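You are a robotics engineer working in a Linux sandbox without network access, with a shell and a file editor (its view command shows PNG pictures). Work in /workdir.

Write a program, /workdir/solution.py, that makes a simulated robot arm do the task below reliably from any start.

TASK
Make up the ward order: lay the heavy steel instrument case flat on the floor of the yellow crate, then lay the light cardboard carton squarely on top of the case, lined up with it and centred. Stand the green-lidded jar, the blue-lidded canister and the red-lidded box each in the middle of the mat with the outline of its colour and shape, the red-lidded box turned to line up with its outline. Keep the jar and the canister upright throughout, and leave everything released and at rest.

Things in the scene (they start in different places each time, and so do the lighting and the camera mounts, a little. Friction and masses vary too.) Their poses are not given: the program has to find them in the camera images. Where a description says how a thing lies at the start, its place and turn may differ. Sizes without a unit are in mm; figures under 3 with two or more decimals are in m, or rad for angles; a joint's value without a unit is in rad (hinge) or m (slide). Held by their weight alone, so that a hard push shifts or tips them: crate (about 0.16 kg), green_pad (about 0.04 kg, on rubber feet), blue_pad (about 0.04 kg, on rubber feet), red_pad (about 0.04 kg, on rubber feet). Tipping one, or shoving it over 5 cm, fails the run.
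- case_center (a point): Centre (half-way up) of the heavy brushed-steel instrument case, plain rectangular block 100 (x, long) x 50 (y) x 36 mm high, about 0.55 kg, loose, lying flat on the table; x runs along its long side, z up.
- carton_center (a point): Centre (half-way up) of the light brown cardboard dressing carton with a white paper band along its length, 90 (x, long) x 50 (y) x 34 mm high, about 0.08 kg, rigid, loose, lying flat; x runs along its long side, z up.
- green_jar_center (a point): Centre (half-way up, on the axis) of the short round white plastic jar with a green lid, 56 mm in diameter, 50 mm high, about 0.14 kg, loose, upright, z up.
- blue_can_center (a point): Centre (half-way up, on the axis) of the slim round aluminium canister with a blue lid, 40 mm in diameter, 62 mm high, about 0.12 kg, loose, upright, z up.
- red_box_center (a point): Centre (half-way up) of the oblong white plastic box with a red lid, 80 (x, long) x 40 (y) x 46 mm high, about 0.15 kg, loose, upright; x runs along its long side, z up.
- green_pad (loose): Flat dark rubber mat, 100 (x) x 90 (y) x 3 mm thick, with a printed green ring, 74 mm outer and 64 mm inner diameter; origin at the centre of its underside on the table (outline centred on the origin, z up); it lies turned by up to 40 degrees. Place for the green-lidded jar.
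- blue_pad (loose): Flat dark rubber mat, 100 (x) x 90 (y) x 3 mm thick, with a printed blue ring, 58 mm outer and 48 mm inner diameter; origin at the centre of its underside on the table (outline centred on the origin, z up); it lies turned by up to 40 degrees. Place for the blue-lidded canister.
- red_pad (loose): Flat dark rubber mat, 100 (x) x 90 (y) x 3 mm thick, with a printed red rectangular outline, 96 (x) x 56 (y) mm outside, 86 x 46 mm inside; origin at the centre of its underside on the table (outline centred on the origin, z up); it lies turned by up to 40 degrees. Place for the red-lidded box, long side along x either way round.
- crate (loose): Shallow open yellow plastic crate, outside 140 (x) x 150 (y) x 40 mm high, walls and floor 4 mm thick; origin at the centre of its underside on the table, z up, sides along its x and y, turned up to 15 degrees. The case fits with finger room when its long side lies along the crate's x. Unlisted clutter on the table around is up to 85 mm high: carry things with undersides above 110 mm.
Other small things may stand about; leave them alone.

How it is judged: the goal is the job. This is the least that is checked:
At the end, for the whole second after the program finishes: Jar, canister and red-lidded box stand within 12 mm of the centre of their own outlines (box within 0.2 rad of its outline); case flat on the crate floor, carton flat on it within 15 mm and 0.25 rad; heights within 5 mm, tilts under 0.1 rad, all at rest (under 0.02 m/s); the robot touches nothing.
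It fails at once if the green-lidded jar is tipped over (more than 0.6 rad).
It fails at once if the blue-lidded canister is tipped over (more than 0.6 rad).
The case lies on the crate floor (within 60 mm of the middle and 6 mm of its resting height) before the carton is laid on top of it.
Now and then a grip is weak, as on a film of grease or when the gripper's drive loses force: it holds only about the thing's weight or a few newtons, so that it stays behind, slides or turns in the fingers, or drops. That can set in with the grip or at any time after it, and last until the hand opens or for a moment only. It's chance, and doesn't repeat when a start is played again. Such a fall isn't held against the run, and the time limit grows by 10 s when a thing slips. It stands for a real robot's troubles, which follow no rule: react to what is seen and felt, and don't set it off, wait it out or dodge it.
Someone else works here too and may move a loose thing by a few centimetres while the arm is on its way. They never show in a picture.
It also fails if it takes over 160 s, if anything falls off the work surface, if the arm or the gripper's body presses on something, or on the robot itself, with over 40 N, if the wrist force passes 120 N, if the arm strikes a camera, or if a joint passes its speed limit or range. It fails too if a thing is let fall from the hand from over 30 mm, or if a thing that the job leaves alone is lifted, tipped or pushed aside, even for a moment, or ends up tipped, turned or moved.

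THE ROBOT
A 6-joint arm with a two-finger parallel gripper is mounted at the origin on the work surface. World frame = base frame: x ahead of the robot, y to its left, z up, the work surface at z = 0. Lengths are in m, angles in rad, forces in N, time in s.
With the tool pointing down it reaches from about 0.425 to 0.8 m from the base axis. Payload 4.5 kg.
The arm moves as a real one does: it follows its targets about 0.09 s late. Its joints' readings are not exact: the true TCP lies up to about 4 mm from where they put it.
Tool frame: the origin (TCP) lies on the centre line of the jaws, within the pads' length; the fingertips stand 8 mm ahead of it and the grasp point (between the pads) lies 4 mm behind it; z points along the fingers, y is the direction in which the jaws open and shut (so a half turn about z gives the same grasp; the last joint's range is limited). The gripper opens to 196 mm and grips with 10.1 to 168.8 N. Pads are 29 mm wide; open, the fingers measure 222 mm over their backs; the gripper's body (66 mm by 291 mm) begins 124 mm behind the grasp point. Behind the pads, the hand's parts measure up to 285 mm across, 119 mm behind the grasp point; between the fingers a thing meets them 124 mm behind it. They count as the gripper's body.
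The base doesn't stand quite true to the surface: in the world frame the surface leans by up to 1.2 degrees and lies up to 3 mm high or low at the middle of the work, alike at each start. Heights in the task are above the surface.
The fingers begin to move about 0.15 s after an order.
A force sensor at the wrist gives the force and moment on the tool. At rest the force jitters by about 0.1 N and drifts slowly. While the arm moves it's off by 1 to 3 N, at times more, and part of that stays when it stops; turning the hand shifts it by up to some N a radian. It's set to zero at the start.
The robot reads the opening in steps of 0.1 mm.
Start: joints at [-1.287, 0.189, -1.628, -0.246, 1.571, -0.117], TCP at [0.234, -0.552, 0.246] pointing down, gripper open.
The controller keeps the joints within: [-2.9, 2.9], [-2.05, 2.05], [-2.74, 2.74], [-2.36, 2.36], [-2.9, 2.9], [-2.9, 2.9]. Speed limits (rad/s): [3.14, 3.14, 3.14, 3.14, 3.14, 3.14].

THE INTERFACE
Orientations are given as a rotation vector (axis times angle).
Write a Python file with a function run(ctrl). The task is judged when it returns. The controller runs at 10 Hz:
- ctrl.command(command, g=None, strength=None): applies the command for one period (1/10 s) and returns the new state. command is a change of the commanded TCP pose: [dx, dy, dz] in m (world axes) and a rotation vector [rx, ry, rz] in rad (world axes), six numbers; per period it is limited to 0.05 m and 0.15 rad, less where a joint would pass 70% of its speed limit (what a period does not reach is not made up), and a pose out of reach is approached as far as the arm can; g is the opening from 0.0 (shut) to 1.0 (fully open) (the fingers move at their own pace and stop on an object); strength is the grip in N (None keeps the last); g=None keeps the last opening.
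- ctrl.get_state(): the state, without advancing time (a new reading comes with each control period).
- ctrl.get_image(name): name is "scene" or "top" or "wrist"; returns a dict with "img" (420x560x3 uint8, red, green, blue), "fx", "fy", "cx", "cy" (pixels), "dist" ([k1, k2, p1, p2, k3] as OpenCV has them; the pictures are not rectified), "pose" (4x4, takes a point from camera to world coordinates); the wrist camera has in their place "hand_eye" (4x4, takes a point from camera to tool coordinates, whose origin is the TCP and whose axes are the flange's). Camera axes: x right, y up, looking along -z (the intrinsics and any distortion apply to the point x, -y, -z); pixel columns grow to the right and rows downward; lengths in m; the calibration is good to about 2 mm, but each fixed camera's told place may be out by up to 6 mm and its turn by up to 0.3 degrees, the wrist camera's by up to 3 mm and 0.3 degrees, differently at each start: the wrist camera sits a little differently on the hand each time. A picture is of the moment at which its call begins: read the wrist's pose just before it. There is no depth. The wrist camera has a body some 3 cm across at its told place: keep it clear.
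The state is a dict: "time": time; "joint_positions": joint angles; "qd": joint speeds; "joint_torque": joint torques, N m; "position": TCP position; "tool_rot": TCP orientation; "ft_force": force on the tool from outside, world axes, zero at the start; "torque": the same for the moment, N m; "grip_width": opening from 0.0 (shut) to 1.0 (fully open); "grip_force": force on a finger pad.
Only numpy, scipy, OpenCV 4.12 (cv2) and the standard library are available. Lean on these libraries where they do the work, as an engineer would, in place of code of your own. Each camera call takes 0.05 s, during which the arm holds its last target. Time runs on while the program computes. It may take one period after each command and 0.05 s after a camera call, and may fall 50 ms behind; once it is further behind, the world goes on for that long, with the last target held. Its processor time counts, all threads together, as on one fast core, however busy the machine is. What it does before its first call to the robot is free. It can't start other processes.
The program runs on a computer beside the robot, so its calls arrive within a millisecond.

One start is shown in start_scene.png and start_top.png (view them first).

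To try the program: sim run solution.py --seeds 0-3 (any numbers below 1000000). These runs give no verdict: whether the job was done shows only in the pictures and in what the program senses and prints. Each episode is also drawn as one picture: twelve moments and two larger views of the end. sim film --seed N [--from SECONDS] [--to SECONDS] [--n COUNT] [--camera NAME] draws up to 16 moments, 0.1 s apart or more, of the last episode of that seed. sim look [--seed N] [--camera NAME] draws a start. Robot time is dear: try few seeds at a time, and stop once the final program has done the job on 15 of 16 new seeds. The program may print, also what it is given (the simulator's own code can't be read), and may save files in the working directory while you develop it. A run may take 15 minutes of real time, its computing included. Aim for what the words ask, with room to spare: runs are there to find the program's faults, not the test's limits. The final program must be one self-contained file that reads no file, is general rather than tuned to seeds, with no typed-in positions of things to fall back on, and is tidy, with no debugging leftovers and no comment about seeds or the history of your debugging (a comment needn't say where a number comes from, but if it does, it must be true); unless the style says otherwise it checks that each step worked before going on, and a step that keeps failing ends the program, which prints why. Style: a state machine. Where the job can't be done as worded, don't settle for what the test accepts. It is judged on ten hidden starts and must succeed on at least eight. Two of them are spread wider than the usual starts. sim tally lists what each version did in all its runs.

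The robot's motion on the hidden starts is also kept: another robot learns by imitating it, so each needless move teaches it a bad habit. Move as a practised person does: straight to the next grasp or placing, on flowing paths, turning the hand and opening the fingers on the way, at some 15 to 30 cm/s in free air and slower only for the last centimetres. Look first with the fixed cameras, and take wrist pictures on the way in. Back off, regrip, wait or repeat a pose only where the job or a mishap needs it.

```bash
cd /workdir; ls -la; sim --help; nproc; python3 -V
```

View /workdir/start_scene.png

View /workdir/start_top.png

```text
total 608
drwxr-xr-x  3 agent agent   4096 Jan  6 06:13 .
drwxr-xr-x 23 root  root    4096 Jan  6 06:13 ..
drwxr-xr-x  2 agent agent   4096 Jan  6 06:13 pics
-rw-r--r--  1 agent agent 299536 Jan  1  1970 start_scene.png
-rw-r--r--  1 agent agent 304279 Jan  1  1970 start_top.png
usage: sim [-h] {run,look,film,tally} ...

positional arguments:
  {run,look,film,tally}

options:
  -h, --help            show this help message and exit
4
Python 3.13.15
```

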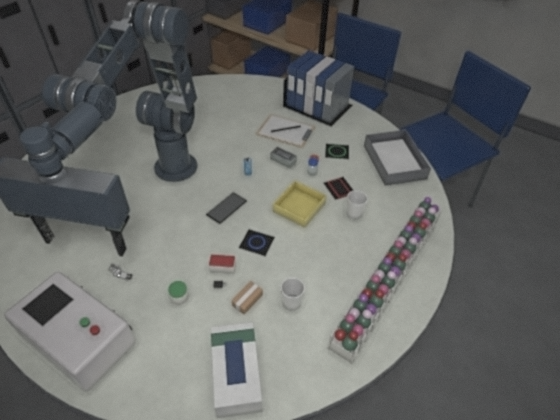

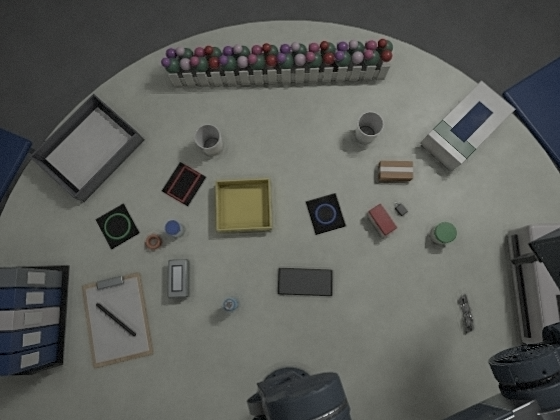

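```bash
cd /workdir; for c in run look film tally; do sim $c --help; done; ls pics; sim look --seed 1; sim look --seed 2 --camera top; ls -R pics; python3 -c "import cv2,scipy,numpy;print(cv2.__version__,scipy.__version__,numpy.__version__)"; pip list 2>/dev/null
```

```text
usage: sim run [-h] [--seeds SEEDS] [--film] program

positional arguments:
  program

options:
  -h, --help     show this help message and exit
  --seeds SEEDS
  --film
usage: sim look [-h] [--seed SEED] [--camera CAMERA]

options:
  -h, --help       show this help message and exit
  --seed SEED
  --camera CAMERA
usage: sim film [-h] [--seed SEED] [--from START] [--to STOP] [--n N]
                [--camera CAMERA]

options:
  -h, --help       show this help message and exit
  --seed SEED
  --from START
  --to STOP
  --n N
  --camera CAMERA
usage: sim tally [-h] [program]

positional arguments:
  program

options:
  -h, --help  show this help message and exit
picture: /workdir/pics/look_1.png
picture: /workdir/pics/look_2.png
pics:
look_1.png
look_2.png
4.12.0 1.16.1 2.3.5
```

View /workdir/pics/look_1.png

View /workdir/pics/look_2.png

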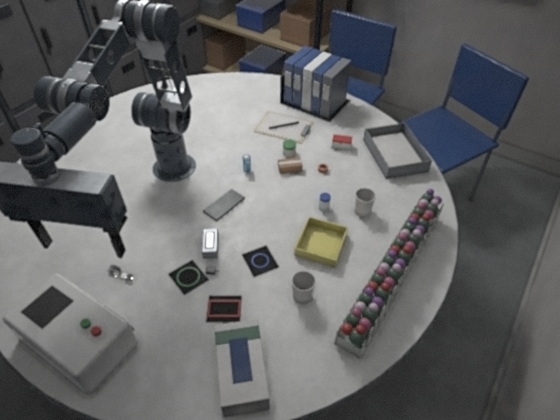

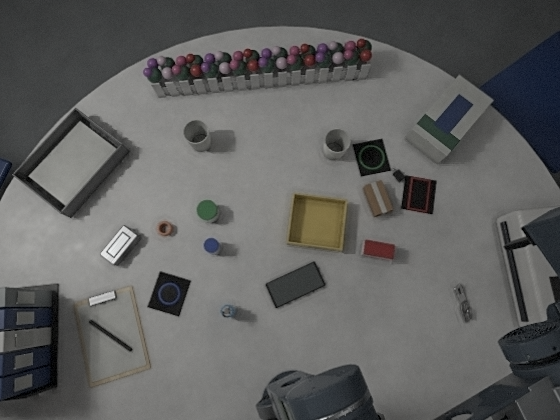

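```bash
cd /workdir; mkdir -p data dev; cat > dev/cap.py <<'E'
import pickle, os, time, numpy as np
def run(ctrl):
    s=ctrl.get_state()
    d={'state':s}
    for n in ('top','scene','wrist'):
        d[n]=ctrl.get_image(n)
    k=len([f for f in os.listdir('/workdir/data') if f.startswith('s_')])
    fn='/workdir/data/s_%d.pkl'%time.time_ns()
    pickle.dump(d,open(fn,'wb'))
    print(fn)
    if k==0:
        np.set_printoptions(precision=4,suppress=True)
        print(s)
        for n in ('top','scene','wrist'): print(n,{a:b for a,b in d[n].items() if a!='img'})
E
time sim run dev/cap.py --seeds 0-1; ls data pics
```

```text
seed 0: ran (1.45 s)
  peaks (forces smoothed over 0.04 s; joint_speed as a share of its limit): {'wrist_N': 0.06, 'joint_speed': 0.0}
  printed:
    /workdir/data/s_1799216122557172018.pkl
seed 1: ran (1.45 s)
  peaks (forces smoothed over 0.04 s; joint_speed as a share of its limit): {'wrist_N': 0.06, 'joint_speed': 0.0}
  printed:
    /workdir/data/s_1799216119721135201.pkl
    {'time': 0.0, 'joint_positions': array([-1.287 ,  0.1889, -1.628 , -0.2456,  1.5708, -0.117 ]), 'qd': array([-0.0005,  0.    , -0.0016,  0.0002,  0.0032,  0.0026]), 'joint_torque': array([  0.4534, -42.9574,  31.3343,  -8.2053,   0.0501,   0.0043]), 'position': array([ 0.2341, -0.5523,  0.2464]), 'tool_rot': array([-2.6189,  1.7346,  0.0005]), 'ft_force': array([0., 0., 0.]), 'torque': array([0.007 , 0.0047, 0.0026]), 'grip_force': 0.0, 'grip_width': 1.0001984732824427}
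    top {'fx': 431.60552396028424, 'fy': 431.60552396028424, 'cx': 279.0307981562369, 'cy': 208.66714890225947, 'dist': array([0.0137, 0.    , 0.    , 0.    , 0.    ]), 'pose': array([[-0.0397,  0.9761, -0.2135,  0.2541],
           [-0.9992, -0.0392,  0.0064,  0.007 ],
           [-0.0021,  0.2136,  0.9769,  1.1933],
           [ 0.    ,  0.    ,  0.    ,  1.    ]])}
    scene {'fx': 452.377229533235, 'fy': 452.377229533235, 'cx': 279.39860330921647, 'cy': 208.11788278324266, 'dist': array([0.0232, 0.    , 0.    , 0.    , 0.    ]), 'pose': array([[ 0.8351, -0.398 ,  0.3797,  1.098 ],
           [ 0.5501,  0.612 , -0.5682, -0.8941],
           [-0.0063,  0.6834,  0.73  ,  1.203 ],
           [ 0.    ,  0.    ,  0.    ,  1.    ]])}
    wrist {'fx': 385.907024270929, 'fy': 385.907024270929, 'cx': 276.6468138881216, 'cy': 211.092689662471, 'dist': array([-0.0179,  0.    ,  0.    ,  0.    ,  0.    ]), 'hand_eye': array([[ 0.0007,  0.9741,  0.226 ,  0.0824],
           [ 1.    , -0.0005, -0.0006,  0.021 ],
           [-0.0005,  0.226 , -0.9741, -0.2378],
           [ 0.    ,  0.    ,  0.    ,  1.    ]])}
2 run
data:
s_1799216119721135201.pkl
s_1799216122557172018.pkl

pics:
look_1.png
look_2.png

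real	0m23.536s
user	0m0.052s
sys	0m0.016s
```

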